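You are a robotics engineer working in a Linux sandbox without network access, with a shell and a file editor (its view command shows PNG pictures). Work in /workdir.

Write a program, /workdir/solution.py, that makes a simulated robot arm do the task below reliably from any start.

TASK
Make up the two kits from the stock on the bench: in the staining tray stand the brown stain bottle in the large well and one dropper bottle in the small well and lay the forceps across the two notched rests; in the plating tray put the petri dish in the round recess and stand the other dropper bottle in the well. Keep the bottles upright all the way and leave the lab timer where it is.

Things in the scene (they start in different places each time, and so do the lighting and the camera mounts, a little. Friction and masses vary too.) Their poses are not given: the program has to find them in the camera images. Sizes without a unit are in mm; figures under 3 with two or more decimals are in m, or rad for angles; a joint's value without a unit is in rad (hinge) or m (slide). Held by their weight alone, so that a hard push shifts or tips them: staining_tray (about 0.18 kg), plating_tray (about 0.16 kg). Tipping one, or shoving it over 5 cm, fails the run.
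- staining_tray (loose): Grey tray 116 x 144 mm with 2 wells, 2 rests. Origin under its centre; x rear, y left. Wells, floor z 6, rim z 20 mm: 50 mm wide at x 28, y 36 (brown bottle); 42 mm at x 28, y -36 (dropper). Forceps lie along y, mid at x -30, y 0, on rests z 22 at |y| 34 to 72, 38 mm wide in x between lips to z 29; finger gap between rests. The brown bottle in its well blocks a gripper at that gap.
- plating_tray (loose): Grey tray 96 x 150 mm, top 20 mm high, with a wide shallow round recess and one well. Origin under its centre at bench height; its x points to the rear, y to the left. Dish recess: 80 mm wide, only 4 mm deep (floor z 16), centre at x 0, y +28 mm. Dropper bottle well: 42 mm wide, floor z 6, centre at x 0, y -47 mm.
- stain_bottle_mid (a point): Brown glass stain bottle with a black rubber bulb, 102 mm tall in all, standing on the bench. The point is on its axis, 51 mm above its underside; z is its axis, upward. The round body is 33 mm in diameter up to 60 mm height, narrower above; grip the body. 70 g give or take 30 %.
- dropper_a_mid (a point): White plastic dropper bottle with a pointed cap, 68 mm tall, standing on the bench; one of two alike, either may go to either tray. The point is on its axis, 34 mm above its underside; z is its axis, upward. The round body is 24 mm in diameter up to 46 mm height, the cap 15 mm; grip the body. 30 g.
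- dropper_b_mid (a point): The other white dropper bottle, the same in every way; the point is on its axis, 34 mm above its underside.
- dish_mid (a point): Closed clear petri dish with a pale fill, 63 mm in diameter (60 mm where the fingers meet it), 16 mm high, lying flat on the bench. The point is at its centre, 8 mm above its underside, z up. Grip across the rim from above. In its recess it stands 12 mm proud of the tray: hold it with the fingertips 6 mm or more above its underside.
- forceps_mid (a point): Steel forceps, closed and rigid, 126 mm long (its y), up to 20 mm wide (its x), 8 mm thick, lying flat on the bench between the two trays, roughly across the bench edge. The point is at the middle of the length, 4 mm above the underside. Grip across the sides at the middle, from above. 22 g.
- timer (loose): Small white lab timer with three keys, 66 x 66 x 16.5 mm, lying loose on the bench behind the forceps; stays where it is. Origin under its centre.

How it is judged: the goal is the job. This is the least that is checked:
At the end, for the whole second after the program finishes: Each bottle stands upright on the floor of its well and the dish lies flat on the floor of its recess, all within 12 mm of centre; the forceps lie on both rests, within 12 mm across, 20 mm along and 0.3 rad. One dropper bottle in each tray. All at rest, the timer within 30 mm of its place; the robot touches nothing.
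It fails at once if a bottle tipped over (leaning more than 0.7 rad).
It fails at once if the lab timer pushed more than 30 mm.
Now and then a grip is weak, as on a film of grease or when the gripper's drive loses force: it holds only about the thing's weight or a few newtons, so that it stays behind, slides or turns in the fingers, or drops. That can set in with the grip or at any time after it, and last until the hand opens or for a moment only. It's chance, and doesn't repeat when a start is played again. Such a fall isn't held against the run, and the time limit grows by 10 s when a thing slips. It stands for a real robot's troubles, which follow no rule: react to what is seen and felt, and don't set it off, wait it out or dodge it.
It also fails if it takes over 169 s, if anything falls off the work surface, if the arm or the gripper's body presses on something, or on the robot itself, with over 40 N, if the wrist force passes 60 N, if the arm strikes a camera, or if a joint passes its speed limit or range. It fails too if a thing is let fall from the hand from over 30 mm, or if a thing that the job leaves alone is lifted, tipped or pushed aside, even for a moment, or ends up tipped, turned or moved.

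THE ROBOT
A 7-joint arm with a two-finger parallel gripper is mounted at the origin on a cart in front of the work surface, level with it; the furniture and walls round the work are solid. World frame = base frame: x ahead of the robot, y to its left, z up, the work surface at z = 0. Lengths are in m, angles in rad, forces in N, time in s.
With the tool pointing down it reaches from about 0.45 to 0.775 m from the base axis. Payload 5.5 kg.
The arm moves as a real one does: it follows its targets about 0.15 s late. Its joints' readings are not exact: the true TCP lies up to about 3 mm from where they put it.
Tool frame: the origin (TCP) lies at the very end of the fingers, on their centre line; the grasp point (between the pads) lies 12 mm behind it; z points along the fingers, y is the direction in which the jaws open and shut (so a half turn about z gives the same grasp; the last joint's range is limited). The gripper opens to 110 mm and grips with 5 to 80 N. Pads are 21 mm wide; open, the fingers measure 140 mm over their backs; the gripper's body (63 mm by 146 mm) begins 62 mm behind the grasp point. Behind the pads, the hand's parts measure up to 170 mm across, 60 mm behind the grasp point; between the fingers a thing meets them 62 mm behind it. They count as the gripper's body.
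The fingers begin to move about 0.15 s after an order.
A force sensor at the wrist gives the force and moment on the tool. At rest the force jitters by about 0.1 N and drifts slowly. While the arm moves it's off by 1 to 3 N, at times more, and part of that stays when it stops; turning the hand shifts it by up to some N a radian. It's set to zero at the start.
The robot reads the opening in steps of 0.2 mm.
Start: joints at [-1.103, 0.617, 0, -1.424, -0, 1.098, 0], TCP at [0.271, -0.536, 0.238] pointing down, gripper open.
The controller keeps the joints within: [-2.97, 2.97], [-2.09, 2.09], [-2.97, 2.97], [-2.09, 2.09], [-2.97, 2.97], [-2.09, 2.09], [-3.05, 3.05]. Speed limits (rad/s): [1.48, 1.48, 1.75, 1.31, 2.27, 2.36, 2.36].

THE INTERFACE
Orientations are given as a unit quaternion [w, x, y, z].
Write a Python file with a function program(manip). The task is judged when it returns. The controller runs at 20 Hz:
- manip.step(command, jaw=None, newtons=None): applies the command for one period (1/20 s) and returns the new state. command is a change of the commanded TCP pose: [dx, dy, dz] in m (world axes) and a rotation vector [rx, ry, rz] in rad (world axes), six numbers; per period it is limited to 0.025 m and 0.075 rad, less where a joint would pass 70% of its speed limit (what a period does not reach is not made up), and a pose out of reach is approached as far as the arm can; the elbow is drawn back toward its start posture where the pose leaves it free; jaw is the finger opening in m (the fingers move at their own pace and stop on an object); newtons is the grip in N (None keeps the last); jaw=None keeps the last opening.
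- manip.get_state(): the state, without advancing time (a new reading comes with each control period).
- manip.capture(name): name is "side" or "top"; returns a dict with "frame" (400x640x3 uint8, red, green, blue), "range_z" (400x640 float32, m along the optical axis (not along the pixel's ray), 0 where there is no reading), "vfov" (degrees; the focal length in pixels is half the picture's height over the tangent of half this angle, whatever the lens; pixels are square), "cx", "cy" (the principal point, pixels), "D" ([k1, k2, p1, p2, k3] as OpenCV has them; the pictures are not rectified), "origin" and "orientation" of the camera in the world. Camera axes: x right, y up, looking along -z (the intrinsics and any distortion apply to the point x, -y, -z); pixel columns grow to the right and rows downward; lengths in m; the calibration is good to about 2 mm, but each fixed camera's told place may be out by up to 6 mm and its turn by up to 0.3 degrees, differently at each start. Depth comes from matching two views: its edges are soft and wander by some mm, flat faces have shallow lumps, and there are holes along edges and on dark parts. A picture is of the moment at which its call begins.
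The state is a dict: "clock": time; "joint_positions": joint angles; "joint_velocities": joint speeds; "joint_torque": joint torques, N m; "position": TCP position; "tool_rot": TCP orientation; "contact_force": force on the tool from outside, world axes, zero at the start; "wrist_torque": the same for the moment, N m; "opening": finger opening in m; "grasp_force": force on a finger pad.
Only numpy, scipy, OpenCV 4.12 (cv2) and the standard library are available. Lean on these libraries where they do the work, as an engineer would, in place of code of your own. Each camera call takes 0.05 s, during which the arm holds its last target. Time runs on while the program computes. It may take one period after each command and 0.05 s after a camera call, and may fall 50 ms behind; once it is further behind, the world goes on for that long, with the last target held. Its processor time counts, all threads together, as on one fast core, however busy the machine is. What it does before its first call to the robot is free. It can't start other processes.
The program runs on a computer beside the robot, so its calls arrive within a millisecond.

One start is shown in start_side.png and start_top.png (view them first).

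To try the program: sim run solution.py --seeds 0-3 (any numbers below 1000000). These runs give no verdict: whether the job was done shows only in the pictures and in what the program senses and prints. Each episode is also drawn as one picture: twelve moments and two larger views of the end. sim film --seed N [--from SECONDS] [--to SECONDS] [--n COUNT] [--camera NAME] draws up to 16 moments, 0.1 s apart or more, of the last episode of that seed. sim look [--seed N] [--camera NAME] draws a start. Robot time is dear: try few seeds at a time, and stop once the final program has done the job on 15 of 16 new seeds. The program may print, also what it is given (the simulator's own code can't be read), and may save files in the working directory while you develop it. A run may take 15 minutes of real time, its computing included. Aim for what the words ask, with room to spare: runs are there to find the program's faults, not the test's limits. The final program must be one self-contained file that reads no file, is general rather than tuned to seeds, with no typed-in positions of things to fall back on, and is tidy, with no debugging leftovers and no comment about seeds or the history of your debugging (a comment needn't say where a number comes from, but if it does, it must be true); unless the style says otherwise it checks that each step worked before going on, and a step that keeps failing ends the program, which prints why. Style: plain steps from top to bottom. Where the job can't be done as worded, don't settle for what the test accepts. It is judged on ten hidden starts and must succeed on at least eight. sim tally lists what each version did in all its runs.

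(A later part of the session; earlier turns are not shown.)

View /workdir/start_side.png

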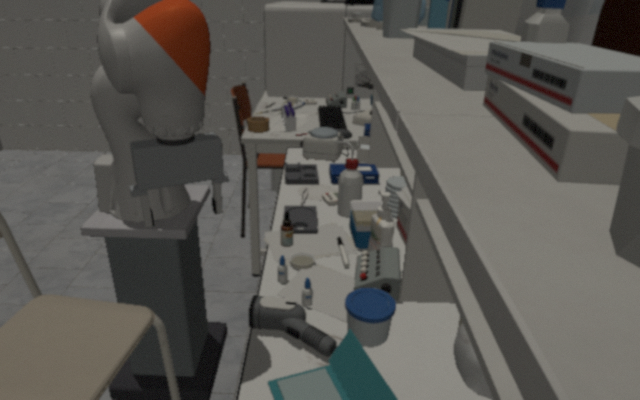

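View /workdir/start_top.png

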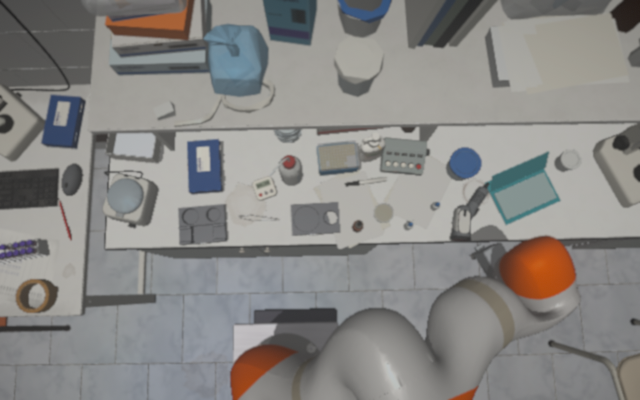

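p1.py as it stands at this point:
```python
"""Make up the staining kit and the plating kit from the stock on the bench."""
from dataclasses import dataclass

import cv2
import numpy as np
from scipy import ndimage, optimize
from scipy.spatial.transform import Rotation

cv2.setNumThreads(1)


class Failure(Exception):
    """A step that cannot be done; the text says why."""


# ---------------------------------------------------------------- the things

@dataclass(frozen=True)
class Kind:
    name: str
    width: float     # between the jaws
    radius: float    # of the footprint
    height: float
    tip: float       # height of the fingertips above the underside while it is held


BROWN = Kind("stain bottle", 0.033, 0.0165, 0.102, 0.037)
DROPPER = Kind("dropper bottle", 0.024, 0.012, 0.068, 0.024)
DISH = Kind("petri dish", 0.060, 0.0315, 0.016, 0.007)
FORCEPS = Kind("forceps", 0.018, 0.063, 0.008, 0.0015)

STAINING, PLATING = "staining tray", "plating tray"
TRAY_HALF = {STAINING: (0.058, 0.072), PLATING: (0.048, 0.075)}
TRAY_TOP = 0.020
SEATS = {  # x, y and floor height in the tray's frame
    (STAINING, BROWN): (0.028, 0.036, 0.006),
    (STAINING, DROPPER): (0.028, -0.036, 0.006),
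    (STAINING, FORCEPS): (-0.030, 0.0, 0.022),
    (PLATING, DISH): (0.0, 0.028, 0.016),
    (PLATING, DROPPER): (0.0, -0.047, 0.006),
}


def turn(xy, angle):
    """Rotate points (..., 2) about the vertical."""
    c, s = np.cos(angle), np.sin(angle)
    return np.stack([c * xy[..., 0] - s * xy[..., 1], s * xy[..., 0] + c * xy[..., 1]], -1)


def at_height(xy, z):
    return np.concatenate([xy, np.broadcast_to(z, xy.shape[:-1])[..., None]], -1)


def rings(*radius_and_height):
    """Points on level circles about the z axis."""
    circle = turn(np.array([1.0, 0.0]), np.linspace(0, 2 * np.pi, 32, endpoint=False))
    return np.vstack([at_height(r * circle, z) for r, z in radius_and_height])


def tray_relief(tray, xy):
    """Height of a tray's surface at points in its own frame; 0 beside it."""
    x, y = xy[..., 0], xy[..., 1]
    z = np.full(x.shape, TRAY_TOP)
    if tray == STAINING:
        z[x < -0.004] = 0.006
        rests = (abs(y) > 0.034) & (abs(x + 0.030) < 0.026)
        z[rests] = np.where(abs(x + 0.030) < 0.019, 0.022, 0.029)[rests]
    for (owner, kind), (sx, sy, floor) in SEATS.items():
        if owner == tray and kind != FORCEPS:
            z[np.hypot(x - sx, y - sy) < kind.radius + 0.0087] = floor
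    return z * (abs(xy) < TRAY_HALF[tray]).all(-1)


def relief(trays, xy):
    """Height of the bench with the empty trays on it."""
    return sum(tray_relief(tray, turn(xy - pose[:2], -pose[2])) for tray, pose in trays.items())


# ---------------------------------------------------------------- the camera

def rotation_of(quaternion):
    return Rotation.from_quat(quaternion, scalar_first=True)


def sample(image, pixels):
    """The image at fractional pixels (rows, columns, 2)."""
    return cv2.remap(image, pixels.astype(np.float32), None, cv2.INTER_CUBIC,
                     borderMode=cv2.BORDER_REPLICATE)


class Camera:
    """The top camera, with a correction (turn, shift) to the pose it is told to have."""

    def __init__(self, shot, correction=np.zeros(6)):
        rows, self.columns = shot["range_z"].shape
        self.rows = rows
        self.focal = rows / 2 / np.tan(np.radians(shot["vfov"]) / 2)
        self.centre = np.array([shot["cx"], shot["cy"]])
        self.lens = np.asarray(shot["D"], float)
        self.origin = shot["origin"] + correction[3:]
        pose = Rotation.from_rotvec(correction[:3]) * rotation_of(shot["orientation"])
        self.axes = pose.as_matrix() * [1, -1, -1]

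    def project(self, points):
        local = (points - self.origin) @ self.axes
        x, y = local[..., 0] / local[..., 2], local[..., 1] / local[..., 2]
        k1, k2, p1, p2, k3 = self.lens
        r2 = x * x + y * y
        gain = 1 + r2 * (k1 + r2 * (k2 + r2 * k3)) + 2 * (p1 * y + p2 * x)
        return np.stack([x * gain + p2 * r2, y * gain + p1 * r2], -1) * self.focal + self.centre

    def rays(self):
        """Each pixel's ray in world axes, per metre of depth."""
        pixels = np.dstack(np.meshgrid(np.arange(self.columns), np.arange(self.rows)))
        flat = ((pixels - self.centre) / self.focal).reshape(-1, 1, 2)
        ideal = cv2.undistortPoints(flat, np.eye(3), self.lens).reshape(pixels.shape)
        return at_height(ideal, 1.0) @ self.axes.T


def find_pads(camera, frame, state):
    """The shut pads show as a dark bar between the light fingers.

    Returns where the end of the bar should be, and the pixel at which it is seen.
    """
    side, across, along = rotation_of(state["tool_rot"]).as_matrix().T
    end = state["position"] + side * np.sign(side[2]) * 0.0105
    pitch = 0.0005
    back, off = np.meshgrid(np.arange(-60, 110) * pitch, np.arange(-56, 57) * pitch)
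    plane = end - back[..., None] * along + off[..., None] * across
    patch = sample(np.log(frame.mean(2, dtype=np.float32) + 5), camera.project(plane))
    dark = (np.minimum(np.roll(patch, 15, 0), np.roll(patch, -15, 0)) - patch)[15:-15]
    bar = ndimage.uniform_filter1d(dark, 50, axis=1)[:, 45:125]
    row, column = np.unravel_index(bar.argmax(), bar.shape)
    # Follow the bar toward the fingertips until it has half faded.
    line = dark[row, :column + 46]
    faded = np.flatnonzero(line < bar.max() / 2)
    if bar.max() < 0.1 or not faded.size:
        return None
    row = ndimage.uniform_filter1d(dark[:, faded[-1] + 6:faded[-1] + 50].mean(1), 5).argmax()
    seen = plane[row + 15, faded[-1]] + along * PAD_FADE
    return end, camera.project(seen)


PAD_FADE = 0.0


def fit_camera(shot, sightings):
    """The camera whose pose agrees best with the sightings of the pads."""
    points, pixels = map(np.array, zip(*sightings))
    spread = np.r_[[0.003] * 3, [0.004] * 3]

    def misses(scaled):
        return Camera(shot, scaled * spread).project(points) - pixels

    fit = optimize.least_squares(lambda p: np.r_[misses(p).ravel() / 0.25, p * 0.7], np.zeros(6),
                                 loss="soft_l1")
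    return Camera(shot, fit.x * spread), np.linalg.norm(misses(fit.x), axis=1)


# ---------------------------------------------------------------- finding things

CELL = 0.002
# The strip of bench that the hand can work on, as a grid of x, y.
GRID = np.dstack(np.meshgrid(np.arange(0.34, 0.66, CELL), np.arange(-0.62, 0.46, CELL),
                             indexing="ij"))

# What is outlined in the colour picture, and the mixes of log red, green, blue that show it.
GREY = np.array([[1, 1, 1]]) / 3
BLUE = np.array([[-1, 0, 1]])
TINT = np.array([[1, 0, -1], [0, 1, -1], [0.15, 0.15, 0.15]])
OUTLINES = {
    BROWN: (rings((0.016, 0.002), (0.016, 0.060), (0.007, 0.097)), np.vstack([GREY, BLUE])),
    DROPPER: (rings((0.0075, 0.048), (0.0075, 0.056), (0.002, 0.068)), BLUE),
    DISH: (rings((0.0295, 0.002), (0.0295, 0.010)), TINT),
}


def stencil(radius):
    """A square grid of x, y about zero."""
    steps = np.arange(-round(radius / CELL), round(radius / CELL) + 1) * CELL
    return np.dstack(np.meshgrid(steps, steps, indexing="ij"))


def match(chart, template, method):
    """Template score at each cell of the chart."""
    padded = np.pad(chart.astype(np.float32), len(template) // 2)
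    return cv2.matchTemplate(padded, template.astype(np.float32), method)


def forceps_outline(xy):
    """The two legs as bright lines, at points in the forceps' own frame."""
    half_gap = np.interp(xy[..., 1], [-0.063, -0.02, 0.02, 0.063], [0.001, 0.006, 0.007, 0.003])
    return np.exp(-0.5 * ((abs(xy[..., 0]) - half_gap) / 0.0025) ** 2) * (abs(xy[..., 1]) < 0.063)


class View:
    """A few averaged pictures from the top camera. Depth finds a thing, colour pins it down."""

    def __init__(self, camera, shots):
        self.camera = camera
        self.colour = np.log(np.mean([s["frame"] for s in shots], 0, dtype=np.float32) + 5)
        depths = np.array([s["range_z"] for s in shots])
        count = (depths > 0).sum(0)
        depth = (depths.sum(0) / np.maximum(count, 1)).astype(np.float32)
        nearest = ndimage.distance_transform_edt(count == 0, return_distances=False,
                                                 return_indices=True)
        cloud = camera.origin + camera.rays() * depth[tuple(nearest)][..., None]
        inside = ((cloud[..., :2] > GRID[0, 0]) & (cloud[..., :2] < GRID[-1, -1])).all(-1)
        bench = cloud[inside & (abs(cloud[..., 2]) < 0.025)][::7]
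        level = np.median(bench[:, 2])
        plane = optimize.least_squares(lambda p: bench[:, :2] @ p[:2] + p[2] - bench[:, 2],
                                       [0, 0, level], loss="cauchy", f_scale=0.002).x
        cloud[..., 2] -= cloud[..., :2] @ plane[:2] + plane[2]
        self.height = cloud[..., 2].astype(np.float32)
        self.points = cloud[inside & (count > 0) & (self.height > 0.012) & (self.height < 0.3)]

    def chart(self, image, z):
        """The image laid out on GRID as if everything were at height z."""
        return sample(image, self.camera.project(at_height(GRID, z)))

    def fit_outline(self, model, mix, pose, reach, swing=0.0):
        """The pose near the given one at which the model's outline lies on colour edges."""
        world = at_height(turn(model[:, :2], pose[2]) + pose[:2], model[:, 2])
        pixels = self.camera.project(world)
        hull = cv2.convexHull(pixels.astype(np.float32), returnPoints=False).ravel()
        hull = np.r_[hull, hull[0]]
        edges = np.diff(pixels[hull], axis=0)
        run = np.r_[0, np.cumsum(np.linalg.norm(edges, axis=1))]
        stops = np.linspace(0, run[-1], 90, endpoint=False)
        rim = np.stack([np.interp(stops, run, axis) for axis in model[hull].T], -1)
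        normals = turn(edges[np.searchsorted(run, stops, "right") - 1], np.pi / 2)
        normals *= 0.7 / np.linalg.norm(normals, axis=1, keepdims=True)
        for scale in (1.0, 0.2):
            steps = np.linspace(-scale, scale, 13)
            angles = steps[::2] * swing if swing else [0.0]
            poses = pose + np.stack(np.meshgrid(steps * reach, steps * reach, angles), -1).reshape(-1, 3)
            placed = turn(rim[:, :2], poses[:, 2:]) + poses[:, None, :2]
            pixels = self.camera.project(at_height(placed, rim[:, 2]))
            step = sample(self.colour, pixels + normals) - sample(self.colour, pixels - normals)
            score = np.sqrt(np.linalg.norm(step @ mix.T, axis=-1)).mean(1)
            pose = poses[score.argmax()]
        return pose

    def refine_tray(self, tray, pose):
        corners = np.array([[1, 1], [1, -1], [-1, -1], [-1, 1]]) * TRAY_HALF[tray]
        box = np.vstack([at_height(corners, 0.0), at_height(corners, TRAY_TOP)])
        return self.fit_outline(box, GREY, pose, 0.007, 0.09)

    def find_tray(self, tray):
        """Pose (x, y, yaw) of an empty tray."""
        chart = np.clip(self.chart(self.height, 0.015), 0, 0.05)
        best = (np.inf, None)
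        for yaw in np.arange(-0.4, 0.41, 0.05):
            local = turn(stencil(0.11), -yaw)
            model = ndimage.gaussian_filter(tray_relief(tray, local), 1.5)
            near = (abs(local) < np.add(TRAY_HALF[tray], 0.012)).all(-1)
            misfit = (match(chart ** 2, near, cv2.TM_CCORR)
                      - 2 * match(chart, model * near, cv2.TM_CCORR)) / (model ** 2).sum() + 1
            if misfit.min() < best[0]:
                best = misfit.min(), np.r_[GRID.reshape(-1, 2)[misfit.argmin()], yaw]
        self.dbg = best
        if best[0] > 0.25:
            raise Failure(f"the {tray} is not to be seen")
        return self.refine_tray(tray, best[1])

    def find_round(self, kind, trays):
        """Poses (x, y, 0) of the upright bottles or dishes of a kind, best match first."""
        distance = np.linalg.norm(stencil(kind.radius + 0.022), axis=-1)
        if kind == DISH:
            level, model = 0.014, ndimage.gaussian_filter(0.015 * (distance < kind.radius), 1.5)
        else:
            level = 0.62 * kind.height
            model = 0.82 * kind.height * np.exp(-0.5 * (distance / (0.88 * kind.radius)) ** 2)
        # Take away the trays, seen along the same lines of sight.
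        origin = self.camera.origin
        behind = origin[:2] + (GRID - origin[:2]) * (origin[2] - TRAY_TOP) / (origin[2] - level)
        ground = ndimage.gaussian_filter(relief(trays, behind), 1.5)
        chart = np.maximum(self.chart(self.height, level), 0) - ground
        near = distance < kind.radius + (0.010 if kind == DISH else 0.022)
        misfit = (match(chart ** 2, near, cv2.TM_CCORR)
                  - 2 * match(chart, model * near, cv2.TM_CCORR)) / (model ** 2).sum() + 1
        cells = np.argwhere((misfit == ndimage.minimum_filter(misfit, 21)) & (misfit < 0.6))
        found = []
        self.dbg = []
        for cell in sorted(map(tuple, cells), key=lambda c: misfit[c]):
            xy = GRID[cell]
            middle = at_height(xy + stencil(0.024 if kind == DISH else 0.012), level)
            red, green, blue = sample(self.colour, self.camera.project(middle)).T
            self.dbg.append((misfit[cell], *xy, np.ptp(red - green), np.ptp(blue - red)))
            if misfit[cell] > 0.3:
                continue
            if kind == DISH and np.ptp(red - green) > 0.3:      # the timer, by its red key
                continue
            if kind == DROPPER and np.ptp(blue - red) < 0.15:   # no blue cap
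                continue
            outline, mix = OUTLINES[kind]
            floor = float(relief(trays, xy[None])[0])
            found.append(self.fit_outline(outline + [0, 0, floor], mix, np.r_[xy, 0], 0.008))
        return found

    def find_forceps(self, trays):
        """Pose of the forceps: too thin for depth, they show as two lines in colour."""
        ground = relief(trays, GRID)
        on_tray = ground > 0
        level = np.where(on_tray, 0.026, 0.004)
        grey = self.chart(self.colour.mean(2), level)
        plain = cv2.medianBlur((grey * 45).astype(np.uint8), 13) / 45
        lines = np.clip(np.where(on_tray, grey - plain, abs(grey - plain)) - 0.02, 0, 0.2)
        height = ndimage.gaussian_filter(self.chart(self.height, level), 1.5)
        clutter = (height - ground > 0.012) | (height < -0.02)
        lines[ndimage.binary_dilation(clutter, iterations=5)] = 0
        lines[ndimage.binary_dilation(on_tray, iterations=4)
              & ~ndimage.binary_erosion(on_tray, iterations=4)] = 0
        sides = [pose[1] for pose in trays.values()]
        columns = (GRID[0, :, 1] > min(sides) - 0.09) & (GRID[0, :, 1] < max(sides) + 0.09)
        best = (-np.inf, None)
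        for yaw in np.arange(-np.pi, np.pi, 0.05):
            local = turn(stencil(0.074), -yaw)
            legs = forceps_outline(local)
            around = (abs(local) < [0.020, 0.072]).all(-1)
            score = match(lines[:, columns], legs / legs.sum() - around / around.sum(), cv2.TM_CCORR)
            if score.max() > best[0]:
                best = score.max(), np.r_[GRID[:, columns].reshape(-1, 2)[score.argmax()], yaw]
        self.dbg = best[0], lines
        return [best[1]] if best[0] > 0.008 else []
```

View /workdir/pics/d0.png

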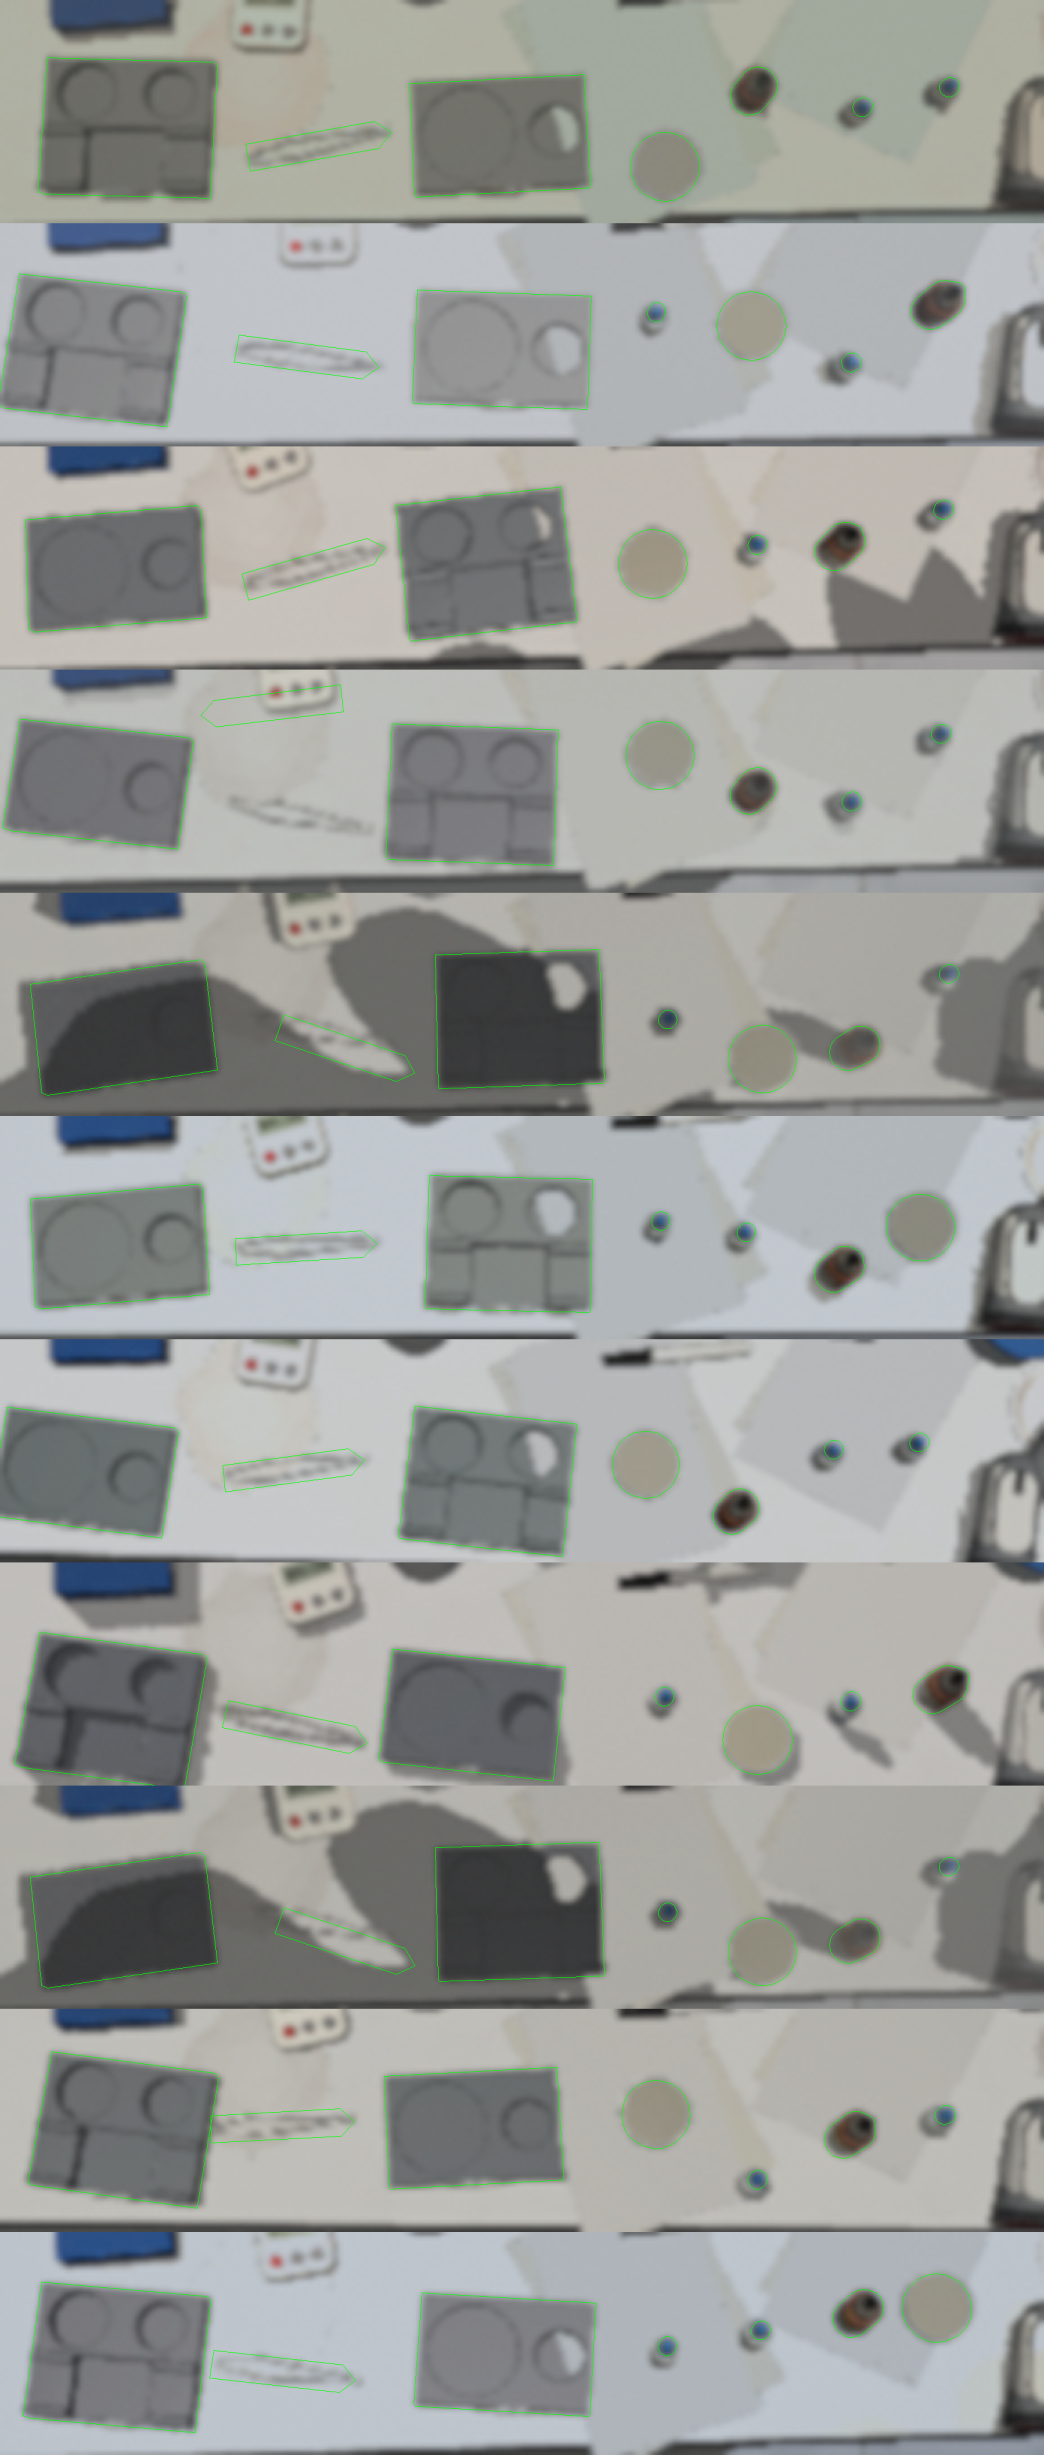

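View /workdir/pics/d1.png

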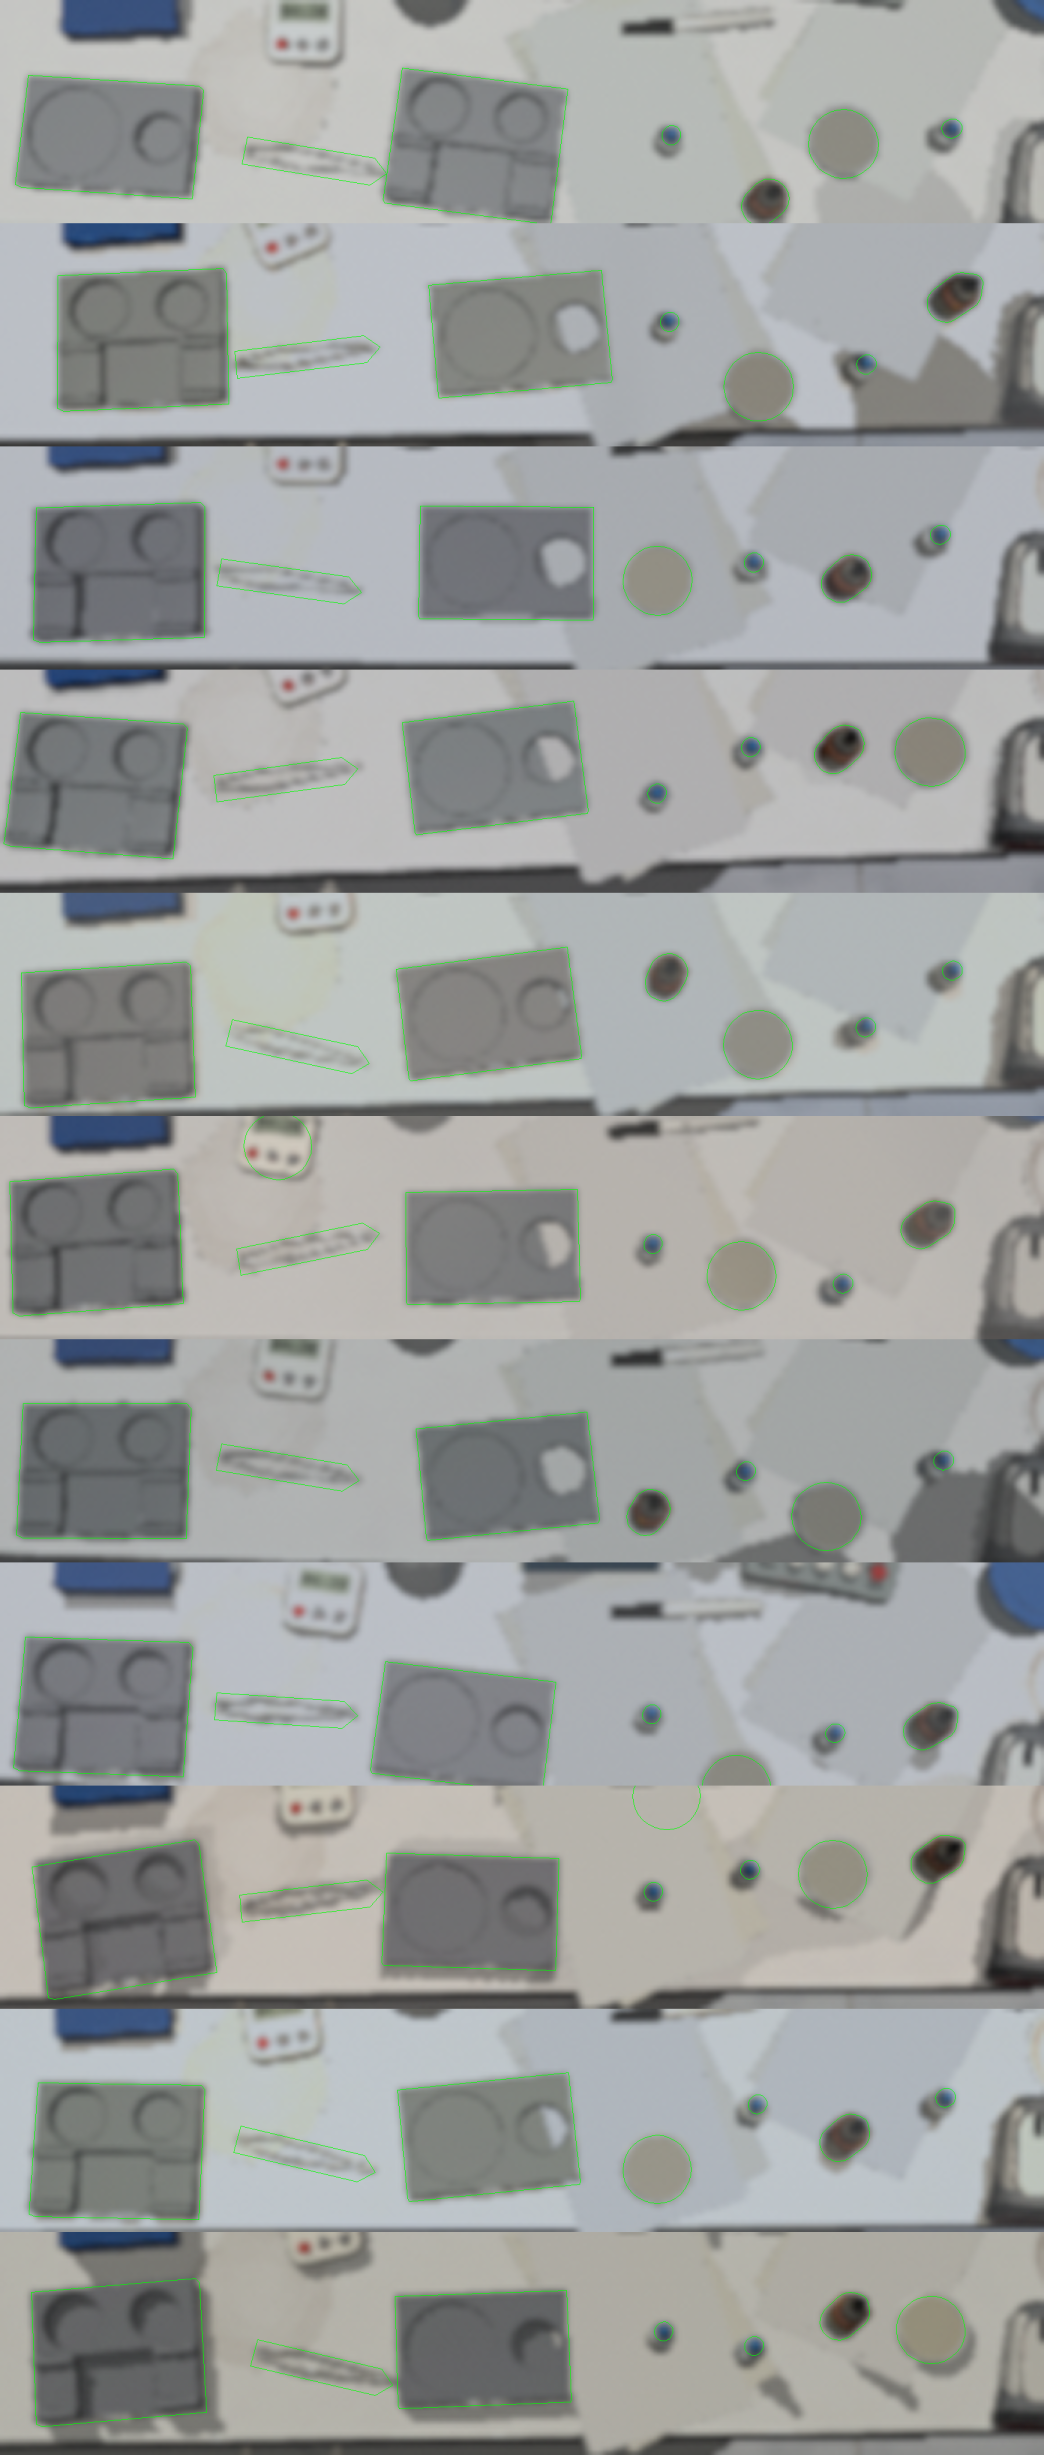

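```bash
cd /workdir; python3 - <<'E'
s=open('p1.py').read()
s=s.replace('''PAD_FADE = 0.0


''','').replace('''    seen = plane[row + 15, faded[-1]] + along * PAD_FADE
''','''    seen = plane[row + 15, faded[-1]] + along * 0.002     # it fades short of the very end
''').replace("misses(p).ravel() / 0.25, p * 0.7]","(misses(p) / [0.5, 0.25]).ravel(), p]")
s=s.replace('''        plain = cv2.medianBlur((grey * 45).astype(np.uint8), 13) / 45
        lines = np.clip(np.where(on_tray, grey - plain, abs(grey - plain)) - 0.02, 0, 0.2)
''','''        disc = cv2.getStructuringElement(cv2.MORPH_ELLIPSE, (7, 7))
        lines = np.where(on_tray, cv2.morphologyEx(grey, cv2.MORPH_TOPHAT, disc),
                         cv2.morphologyEx(grey, cv2.MORPH_BLACKHAT, disc))
        lines = np.sqrt(np.clip(lines - 0.015, 0, 0.2))
''').replace("(height - ground > 0.012)","(height - ground > np.where(on_tray, 0.02, 0.009))").replace("clutter, iterations=5","clutter, iterations=6")
s=s.replace("best[0] > 0.008","best[0] > 0.04")
s=s.replace('''            pose = poses[score.argmax()]
        return pose
''','''            pose = poses[score.argmax()]
        return pose, score.max()
''').replace("0.007, 0.09)","0.007, 0.09)[0]")
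a=s.index("            middle = at_height(xy"); b=s.index("        return found")
s=s[:a]+'''            outline, mix = OUTLINES[kind]
            floor = float(relief(trays, xy[None])[0])
            pose, contrast = self.fit_outline(outline + [0, 0, floor], mix, np.r_[xy, 0], 0.008)
            face = sample(self.colour, self.camera.project(at_height(pose[:2] + stencil(0.018), level)))
            busy = np.median(np.hypot(*np.gradient(face.mean(2))))
            self.dbg.append((misfit[cell], *xy, contrast, busy*10))
            if contrast < 0.2 or (kind == DISH and busy > 0.02):     # the timer has a busy face
                continue
            found.append(pose)
'''+s[b:]
s=s.replace("(misfit < 0.6)","(misfit < 0.4)")
open('p1.py','w').write(s)
E
OMP_NUM_THREADS=1 python3 t2.py > o.txt; grep petri o.txt; grep "stain " o.txt; grep dropp o.txt; grep forc o.txt
```

```text
   petri 1 [[0.07, 0.43, -0.23, 0.24, 0.01], [0.2, 0.57, 0.11, 0.29, 0.6], [0.37, 0.56, -0.21, 0.13, 0.03]]
   petri 1 [[0.07, 0.48, -0.31, 0.29, 0.01], [0.28, 0.56, 0.07, 0.25, 0.46]]
   petri 1 [[0.08, 0.46, -0.22, 0.27, 0.02], [0.16, 0.57, 0.12, 0.25, 0.61]]
   petri 1 [[0.07, 0.49, -0.23, 0.24, 0.01], [0.08, 0.57, 0.09, 0.26, 0.63], [0.35, 0.58, -0.24, 0.15, 0.16]]
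   petri 1 [[0.09, 0.42, -0.32, 0.25, 0.01], [0.29, 0.57, 0.07, 0.26, 0.72]]
   petri 1 [[0.05, 0.48, -0.47, 0.33, 0.01], [0.26, 0.56, 0.09, 0.29, 0.55], [0.36, 0.43, -0.27, 0.08, 0.0]]
   petri 1 [[0.08, 0.48, -0.23, 0.3, 0.01], [0.24, 0.58, 0.1, 0.28, 0.65]]
   petri 1 [[0.07, 0.43, -0.31, 0.28, 0.01], [0.13, 0.56, 0.07, 0.28, 0.63], [0.32, 0.56, -0.23, 0.18, 0.01]]
   petri 1 [[0.09, 0.42, -0.32, 0.25, 0.01], [0.3, 0.57, 0.07, 0.26, 0.72], [0.39, 0.53, -0.19, 0.11, 0.01]]
   petri 1 [[0.09, 0.49, -0.23, 0.27, 0.02], [0.16, 0.58, 0.08, 0.28, 0.69], [0.35, 0.54, -0.15, 0.09, 0.01]]
   petri 1 [[0.13, 0.57, 0.09, 0.29, 0.56], [0.14, 0.49, -0.46, 0.34, 0.01]]
   petri 1 [[0.08, 0.47, -0.39, 0.27, 0.01], [0.1, 0.56, 0.07, 0.28, 0.65], [0.4, 0.56, -0.23, 0.13, 0.69]]
   petri 1 [[0.09, 0.43, -0.31, 0.29, 0.01], [0.19, 0.58, 0.1, 0.28, 0.52], [0.34, 0.57, -0.24, 0.16, 0.01]]
   petri 1 [[0.13, 0.46, -0.23, 0.3, 0.01], [0.31, 0.58, 0.08, 0.29, 0.61]]
   petri 1 [[0.05, 0.48, -0.46, 0.31, 0.01], [0.21, 0.57, 0.08, 0.27, 0.64], [0.33, 0.57, -0.23, 0.18, 0.01]]
   petri 1 [[0.12, 0.57, 0.07, 0.29, 0.56], [0.14, 0.43, -0.31, 0.28, 0.01], [0.35, 0.57, -0.2, 0.11, 0.61]]
   petri 1 [[0.11, 0.45, -0.3, 0.26, 0.02], [0.14, 0.56, 0.09, 0.27, 0.61]]
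   petri 1 [[0.1, 0.44, -0.39, 0.28, 0.01], [0.1, 0.56, 0.09, 0.25, 0.63]]
   petri 1 [[0.07, 0.43, -0.31, 0.27, 0.01], [0.37, 0.57, 0.06, 0.27, 0.49]]
   petri 1 [[0.1, 0.5, -0.39, 0.24, 0.01], [0.21, 0.57, 0.07, 0.27, 0.64], [0.26, 0.57, -0.23, 0.18, 0.01]]
   petri 1 [[0.08, 0.43, -0.24, 0.31, 0.01], [0.11, 0.57, 0.1, 0.3, 0.53], [0.39, 0.57, -0.23, 0.17, 0.82]]
   petri 1 [[0.14, 0.48, -0.47, 0.28, 0.01], [0.25, 0.58, 0.07, 0.28, 0.68]]
   petri 1 [[0.07, 0.44, -0.31, 0.25, 0.01], [0.22, 0.57, 0.07, 0.26, 0.55]]
   petri 1 [[0.11, 0.47, -0.39, 0.27, 0.01], [0.24, 0.57, 0.07, 0.26, 0.65], [0.4, 0.54, -0.18, 0.09, 0.01]]
   petri 1 [[0.09, 0.58, 0.11, 0.25, 0.45], [0.11, 0.45, -0.22, 0.3, 0.01], [0.35, 0.56, -0.21, 0.19, 0.01]]
   petri 1 [[0.06, 0.5, -0.39, 0.33, 0.01], [0.19, 0.57, 0.08, 0.29, 0.61]]
   petri 1 [[0.07, 0.43, -0.39, 0.3, 0.01], [0.14, 0.58, 0.1, 0.26, 0.59], [0.32, 0.56, -0.19, 0.13, 0.01]]
   petri 1 [[0.09, 0.44, -0.22, 0.31, 0.01], [0.22, 0.57, 0.1, 0.28, 0.62]]
   petri 1 [[0.14, 0.58, 0.09, 0.32, 0.58], [0.15, 0.49, -0.47, 0.31, 0.01]]
   petri 1 [[0.05, 0.49, -0.39, 0.3, 0.01], [0.1, 0.57, 0.09, 0.29, 0.62]]
   petri 1 [[0.06, 0.44, -0.31, 0.26, 0.01], [0.19, 0.57, 0.06, 0.29, 0.7]]
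   petri 1 [[0.24, 0.48, -0.46, 0.36, 0.01], [0.36, 0.56, 0.06, 0.31, 0.54]]
   stain 6 [[0.12, 0.48, -0.3, 0.61, 0.87], [0.28, 0.51, -0.6, 0.42, 0.36], [0.34, 0.56, 0.27, 0.39, 0.08]]
   stain 6 [[0.08, 0.49, -0.47, 0.62, 0.9], [0.36, 0.56, 0.27, 0.37, 0.03], [0.37, 0.58, 0.21, 0.35, 0.02]]
   stain 4 [[0.12, 0.47, -0.38, 0.63, 1.24], [0.38, 0.64, -0.32, 0.37, 0.47], [0.38, 0.56, 0.27, 0.45, 0.06]]
   stain 7 [[0.16, 0.45, -0.3, 0.61, 0.87], [0.34, 0.52, -0.6, 0.4, 0.34], [0.35, 0.64, -0.32, 0.36, 0.43]]
   stain 3 [[0.1, 0.43, -0.4, 0.52, 0.66], [0.37, 0.48, -0.47, 0.26, 0.59], [0.4, 0.51, -0.6, 0.31, 0.31]]
   stain 5 [[0.1, 0.44, -0.39, 0.67, 1.32], [0.33, 0.51, -0.6, 0.45, 0.47], [0.37, 0.57, 0.2, 0.44, 0.04]]
   stain 4 [[0.13, 0.43, -0.3, 0.66, 1.45], [0.33, 0.52, -0.59, 0.49, 0.59], [0.39, 0.57, 0.27, 0.45, 0.06]]
   stain 6 [[0.2, 0.47, -0.47, 0.63, 1.28], [0.29, 0.51, -0.6, 0.43, 0.55], [0.35, 0.56, 0.26, 0.44, 0.06]]
   stain 3 [[0.1, 0.43, -0.4, 0.52, 0.66], [0.37, 0.48, -0.47, 0.26, 0.58], [0.4, 0.63, 0.2, 0.43, 0.39]]
   stain 6 [[0.1, 0.47, -0.39, 0.63, 1.23], [0.35, 0.52, -0.6, 0.44, 0.4], [0.35, 0.58, 0.27, 0.45, 0.07]]
   stain 5 [[0.1, 0.48, -0.39, 0.62, 1.15], [0.35, 0.51, -0.6, 0.47, 0.54], [0.37, 0.64, 0.27, 0.41, 0.53]]
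   stain 4 [[0.14, 0.41, -0.32, 0.62, 1.11], [0.36, 0.56, 0.26, 0.39, 0.03], [0.37, 0.56, 0.2, 0.37, 0.02]]
   stain 7 [[0.11, 0.5, -0.47, 0.64, 1.09], [0.33, 0.64, 0.27, 0.43, 0.62], [0.36, 0.52, -0.6, 0.38, 0.35]]
   stain 4 [[0.11, 0.46, -0.39, 0.64, 0.94], [0.32, 0.53, -0.6, 0.44, 0.4], [0.37, 0.64, -0.32, 0.36, 0.35]]
   stain 8 [[0.06, 0.48, -0.38, 0.65, 1.27], [0.34, 0.64, -0.32, 0.37, 0.41], [0.35, 0.64, 0.22, 0.46, 0.39]]
   stain 5 [[0.05, 0.48, -0.23, 0.58, 0.91], [0.35, 0.57, 0.2, 0.34, 0.02], [0.35, 0.52, -0.6, 0.4, 0.34]]
   stain 5 [[0.08, 0.49, -0.46, 0.57, 0.51], [0.34, 0.57, 0.21, 0.39, 0.04], [0.37, 0.64, 0.27, 0.42, 0.57]]
   stain 6 [[0.1, 0.44, -0.23, 0.6, 1.11], [0.37, 0.57, 0.27, 0.38, 0.03], [0.39, 0.64, 0.27, 0.37, 0.65]]
   stain 7 [[0.09, 0.49, -0.47, 0.59, 0.8], [0.32, 0.52, -0.6, 0.4, 0.36], [0.37, 0.64, 0.27, 0.35, 0.43]]
   stain 5 [[0.06, 0.5, -0.47, 0.67, 1.48], [0.28, 0.52, -0.59, 0.42, 0.52], [0.3, 0.64, -0.32, 0.35, 0.52]]
   stain 4 [[0.14, 0.46, -0.4, 0.6, 0.88], [0.33, 0.52, -0.6, 0.45, 0.43], [0.35, 0.56, 0.2, 0.36, 0.03]]
   stain 9 [[0.08, 0.49, -0.39, 0.62, 1.24], [0.31, 0.64, -0.33, 0.32, 0.3], [0.35, 0.64, -0.42, 0.39, 0.66]]
   stain 6 [[0.07, 0.47, -0.39, 0.59, 0.67], [0.36, 0.52, -0.6, 0.42, 0.33], [0.36, 0.48, -0.23, 0.22, 0.47]]
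   stain 5 [[0.15, 0.46, -0.23, 0.64, 1.31], [0.33, 0.51, -0.6, 0.45, 0.55], [0.35, 0.56, 0.26, 0.38, 0.03]]
   stain 6 [[0.09, 0.48, -0.3, 0.64, 1.19], [0.32, 0.52, -0.59, 0.46, 0.6], [0.34, 0.58, 0.22, 0.43, 0.04]]
   stain 6 [[0.18, 0.44, -0.31, 0.67, 1.37], [0.36, 0.64, 0.27, 0.43, 0.57], [0.38, 0.52, -0.6, 0.48, 0.51]]
   stain 7 [[0.1, 0.47, -0.46, 0.66, 1.33], [0.38, 0.64, 0.27, 0.41, 0.55], [0.39, 0.51, -0.6, 0.42, 0.52]]
   stain 4 [[0.18, 0.48, -0.39, 0.63, 1.2], [0.32, 0.64, -0.32, 0.37, 0.36], [0.37, 0.57, 0.27, 0.43, 0.06]]
   stain 6 [[0.09, 0.45, -0.39, 0.67, 1.43], [0.31, 0.64, -0.33, 0.42, 0.67], [0.32, 0.53, -0.6, 0.53, 0.66]]
   stain 7 [[0.09, 0.46, -0.22, 0.64, 1.43], [0.3, 0.52, -0.6, 0.46, 0.62], [0.35, 0.64, -0.32, 0.39, 0.44]]
   stain 7 [[0.11, 0.49, -0.39, 0.64, 1.28], [0.33, 0.52, -0.6, 0.44, 0.51], [0.36, 0.64, -0.33, 0.36, 0.49]]
   stain 6 [[0.11, 0.46, -0.38, 0.67, 1.58], [0.34, 0.57, 0.21, 0.45, 0.05], [0.34, 0.52, -0.6, 0.47, 0.65]]
   dropp 2 [[0.04, 0.46, -0.39, 0.42, 0.58], [0.12, 0.48, -0.47, 0.41, 0.66]]
   dropp 2 [[0.06, 0.44, -0.38, 0.43, 0.65], [0.11, 0.48, -0.22, 0.43, 0.45]]
   dropp 2 [[0.12, 0.47, -0.3, 0.51, 0.64], [0.15, 0.5, -0.46, 0.51, 0.73]]
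   dropp 2 [[0.1, 0.44, -0.38, 0.45, 0.57], [0.13, 0.5, -0.46, 0.43, 0.59]]
   dropp 2 [[0.04, 0.49, -0.47, 0.39, 0.49], [0.11, 0.45, -0.24, 0.49, 0.69]]
   dropp 2 [[0.08, 0.46, -0.31, 0.46, 0.64], [0.09, 0.47, -0.24, 0.46, 0.58]]
   dropp 2 [[0.08, 0.48, -0.39, 0.45, 0.67], [0.11, 0.5, -0.46, 0.46, 0.62]]
   dropp 2 [[0.06, 0.45, -0.39, 0.47, 0.58], [0.12, 0.46, -0.23, 0.5, 0.57]]
   dropp 2 [[0.04, 0.49, -0.47, 0.39, 0.5], [0.1, 0.45, -0.24, 0.49, 0.69]]
   dropp 2 [[0.13, 0.48, -0.47, 0.52, 0.6], [0.15, 0.43, -0.31, 0.51, 0.58]]
   dropp 2 [[0.09, 0.47, -0.3, 0.46, 0.6], [0.1, 0.46, -0.22, 0.48, 0.48]]
   dropp 2 [[0.17, 0.46, -0.24, 0.46, 0.58], [0.18, 0.47, -0.47, 0.45, 0.68]]
   dropp 2 [[0.08, 0.48, -0.23, 0.45, 0.55], [0.16, 0.44, -0.39, 0.47, 0.68]]
   dropp 2 [[0.06, 0.5, -0.46, 0.43, 0.64], [0.1, 0.47, -0.3, 0.43, 0.61]]
   dropp 2 [[0.07, 0.45, -0.22, 0.52, 0.55], [0.15, 0.48, -0.3, 0.48, 0.66]]
   dropp 2 [[0.12, 0.44, -0.4, 0.42, 0.59], [0.16, 0.48, -0.47, 0.41, 0.61]]
   dropp 2 [[0.1, 0.46, -0.23, 0.48, 0.53], [0.11, 0.43, -0.38, 0.44, 0.62]]
   dropp 2 [[0.14, 0.47, -0.3, 0.46, 0.64], [0.14, 0.48, -0.47, 0.44, 0.63]]
   dropp 2 [[0.07, 0.48, -0.24, 0.44, 0.52], [0.1, 0.47, -0.39, 0.4, 0.51]]
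   dropp 2 [[0.13, 0.49, -0.3, 0.48, 0.75], [0.16, 0.47, -0.23, 0.52, 0.63]]
   dropp 2 [[0.1, 0.49, -0.47, 0.41, 0.62], [0.1, 0.48, -0.31, 0.39, 0.57]]
   dropp 2 [[0.05, 0.48, -0.23, 0.5, 0.55], [0.07, 0.46, -0.31, 0.51, 0.57]]
   dropp 2 [[0.05, 0.48, -0.23, 0.43, 0.48], [0.14, 0.48, -0.47, 0.41, 0.59]]
   dropp 3 [[0.16, 0.44, -0.31, 0.47, 0.64], [0.23, 0.48, -0.47, 0.46, 0.8], [0.4, 0.46, -0.23, 0.35, 1.61]]
   dropp 2 [[0.09, 0.49, -0.37, 0.49, 0.48], [0.1, 0.48, -0.45, 0.48, 0.65]]
   dropp 2 [[0.07, 0.47, -0.23, 0.47, 0.52], [0.13, 0.48, -0.47, 0.47, 0.72]]
   dropp 2 [[0.1, 0.45, -0.31, 0.49, 0.66], [0.12, 0.46, -0.23, 0.51, 0.52]]
   dropp 3 [[0.09, 0.5, -0.46, 0.5, 0.71], [0.11, 0.43, -0.3, 0.48, 0.64], [0.37, 0.48, -0.39, 0.38, 1.55]]
   dropp 2 [[0.1, 0.45, -0.23, 0.47, 0.69], [0.15, 0.44, -0.3, 0.47, 0.7]]
   dropp 2 [[0.03, 0.5, -0.46, 0.45, 0.69], [0.07, 0.44, -0.31, 0.46, 0.62]]
   dropp 2 [[0.07, 0.49, -0.24, 0.45, 0.62], [0.07, 0.48, -0.48, 0.46, 0.78]]
   dropp 2 [[0.05, 0.48, -0.3, 0.45, 0.68], [0.08, 0.49, -0.23, 0.45, 0.6]]
   forc 0.137 [array([0.448, 0.07 , 0.208])] 0.59
   forc 0.139 [array([ 0.458,  0.074, -0.142])] 0.6
   forc 0.131 [array([0.468, 0.074, 0.258])] 0.54
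   forc 0.106 [array([ 0.446,  0.088, -0.242])] 0.55
   forc 0.077 [array([ 0.456,  0.074, -0.192])] 0.59
   forc 0.133 [array([0.462, 0.072, 0.058])] 0.61
   forc 0.141 [array([0.47 , 0.084, 0.158])] 0.61
   forc 0.157 [array([ 0.436,  0.086, -0.192])] 0.56
   forc 0.077 [array([ 0.456,  0.074, -0.192])] 0.61
   forc 0.095 [array([0.478, 0.098, 0.058])] 0.56
   forc 0.118 [array([ 0.452,  0.1  , -0.142])] 0.6
   forc 0.115 [array([0.446, 0.078, 3.008])] 0.54
   forc 0.142 [array([0.46 , 0.08 , 0.108])] 0.56
   forc 0.121 [array([ 0.462,  0.09 , -0.142])] 0.61
   forc 0.139 [array([0.478, 0.094, 0.108])] 0.61
   forc 0.116 [array([ 0.436,  0.088, -0.292])] 0.55
   forc 0.122 [array([0.464, 0.076, 0.208])] 0.58
   forc 0.134 [array([ 0.472,  0.086, -0.142])] 0.6
   forc 0.156 [array([0.468, 0.082, 0.008])] 0.55
   forc 0.14 [array([0.476, 0.076, 0.158])] 0.56
   forc 0.129 [array([ 0.448,  0.074, -0.242])] 0.56
   forc 0.15 [array([ 0.456,  0.06 , -0.192])] 0.56
   forc 0.109 [array([ 0.472,  0.1  , -0.242])] 0.6
   forc 0.142 [array([ 0.464,  0.094, -0.092])] 0.54
   forc 0.121 [array([ 0.468,  0.082, -0.192])] 0.55
   forc 0.135 [array([ 0.468,  0.076, -0.092])] 0.53
   forc 0.132 [array([0.446, 0.074, 0.158])] 0.58
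   forc 0.117 [array([ 0.456,  0.064, -0.192])] 0.58
   forc 0.162 [array([0.466, 0.07 , 0.108])] 0.55
   forc 0.117 [array([ 0.442,  0.09 , -0.092])] 0.57
   forc 0.149 [array([0.448, 0.084, 0.058])] 0.62
   forc 0.117 [array([ 0.446,  0.094, -0.292])] 0.61
```

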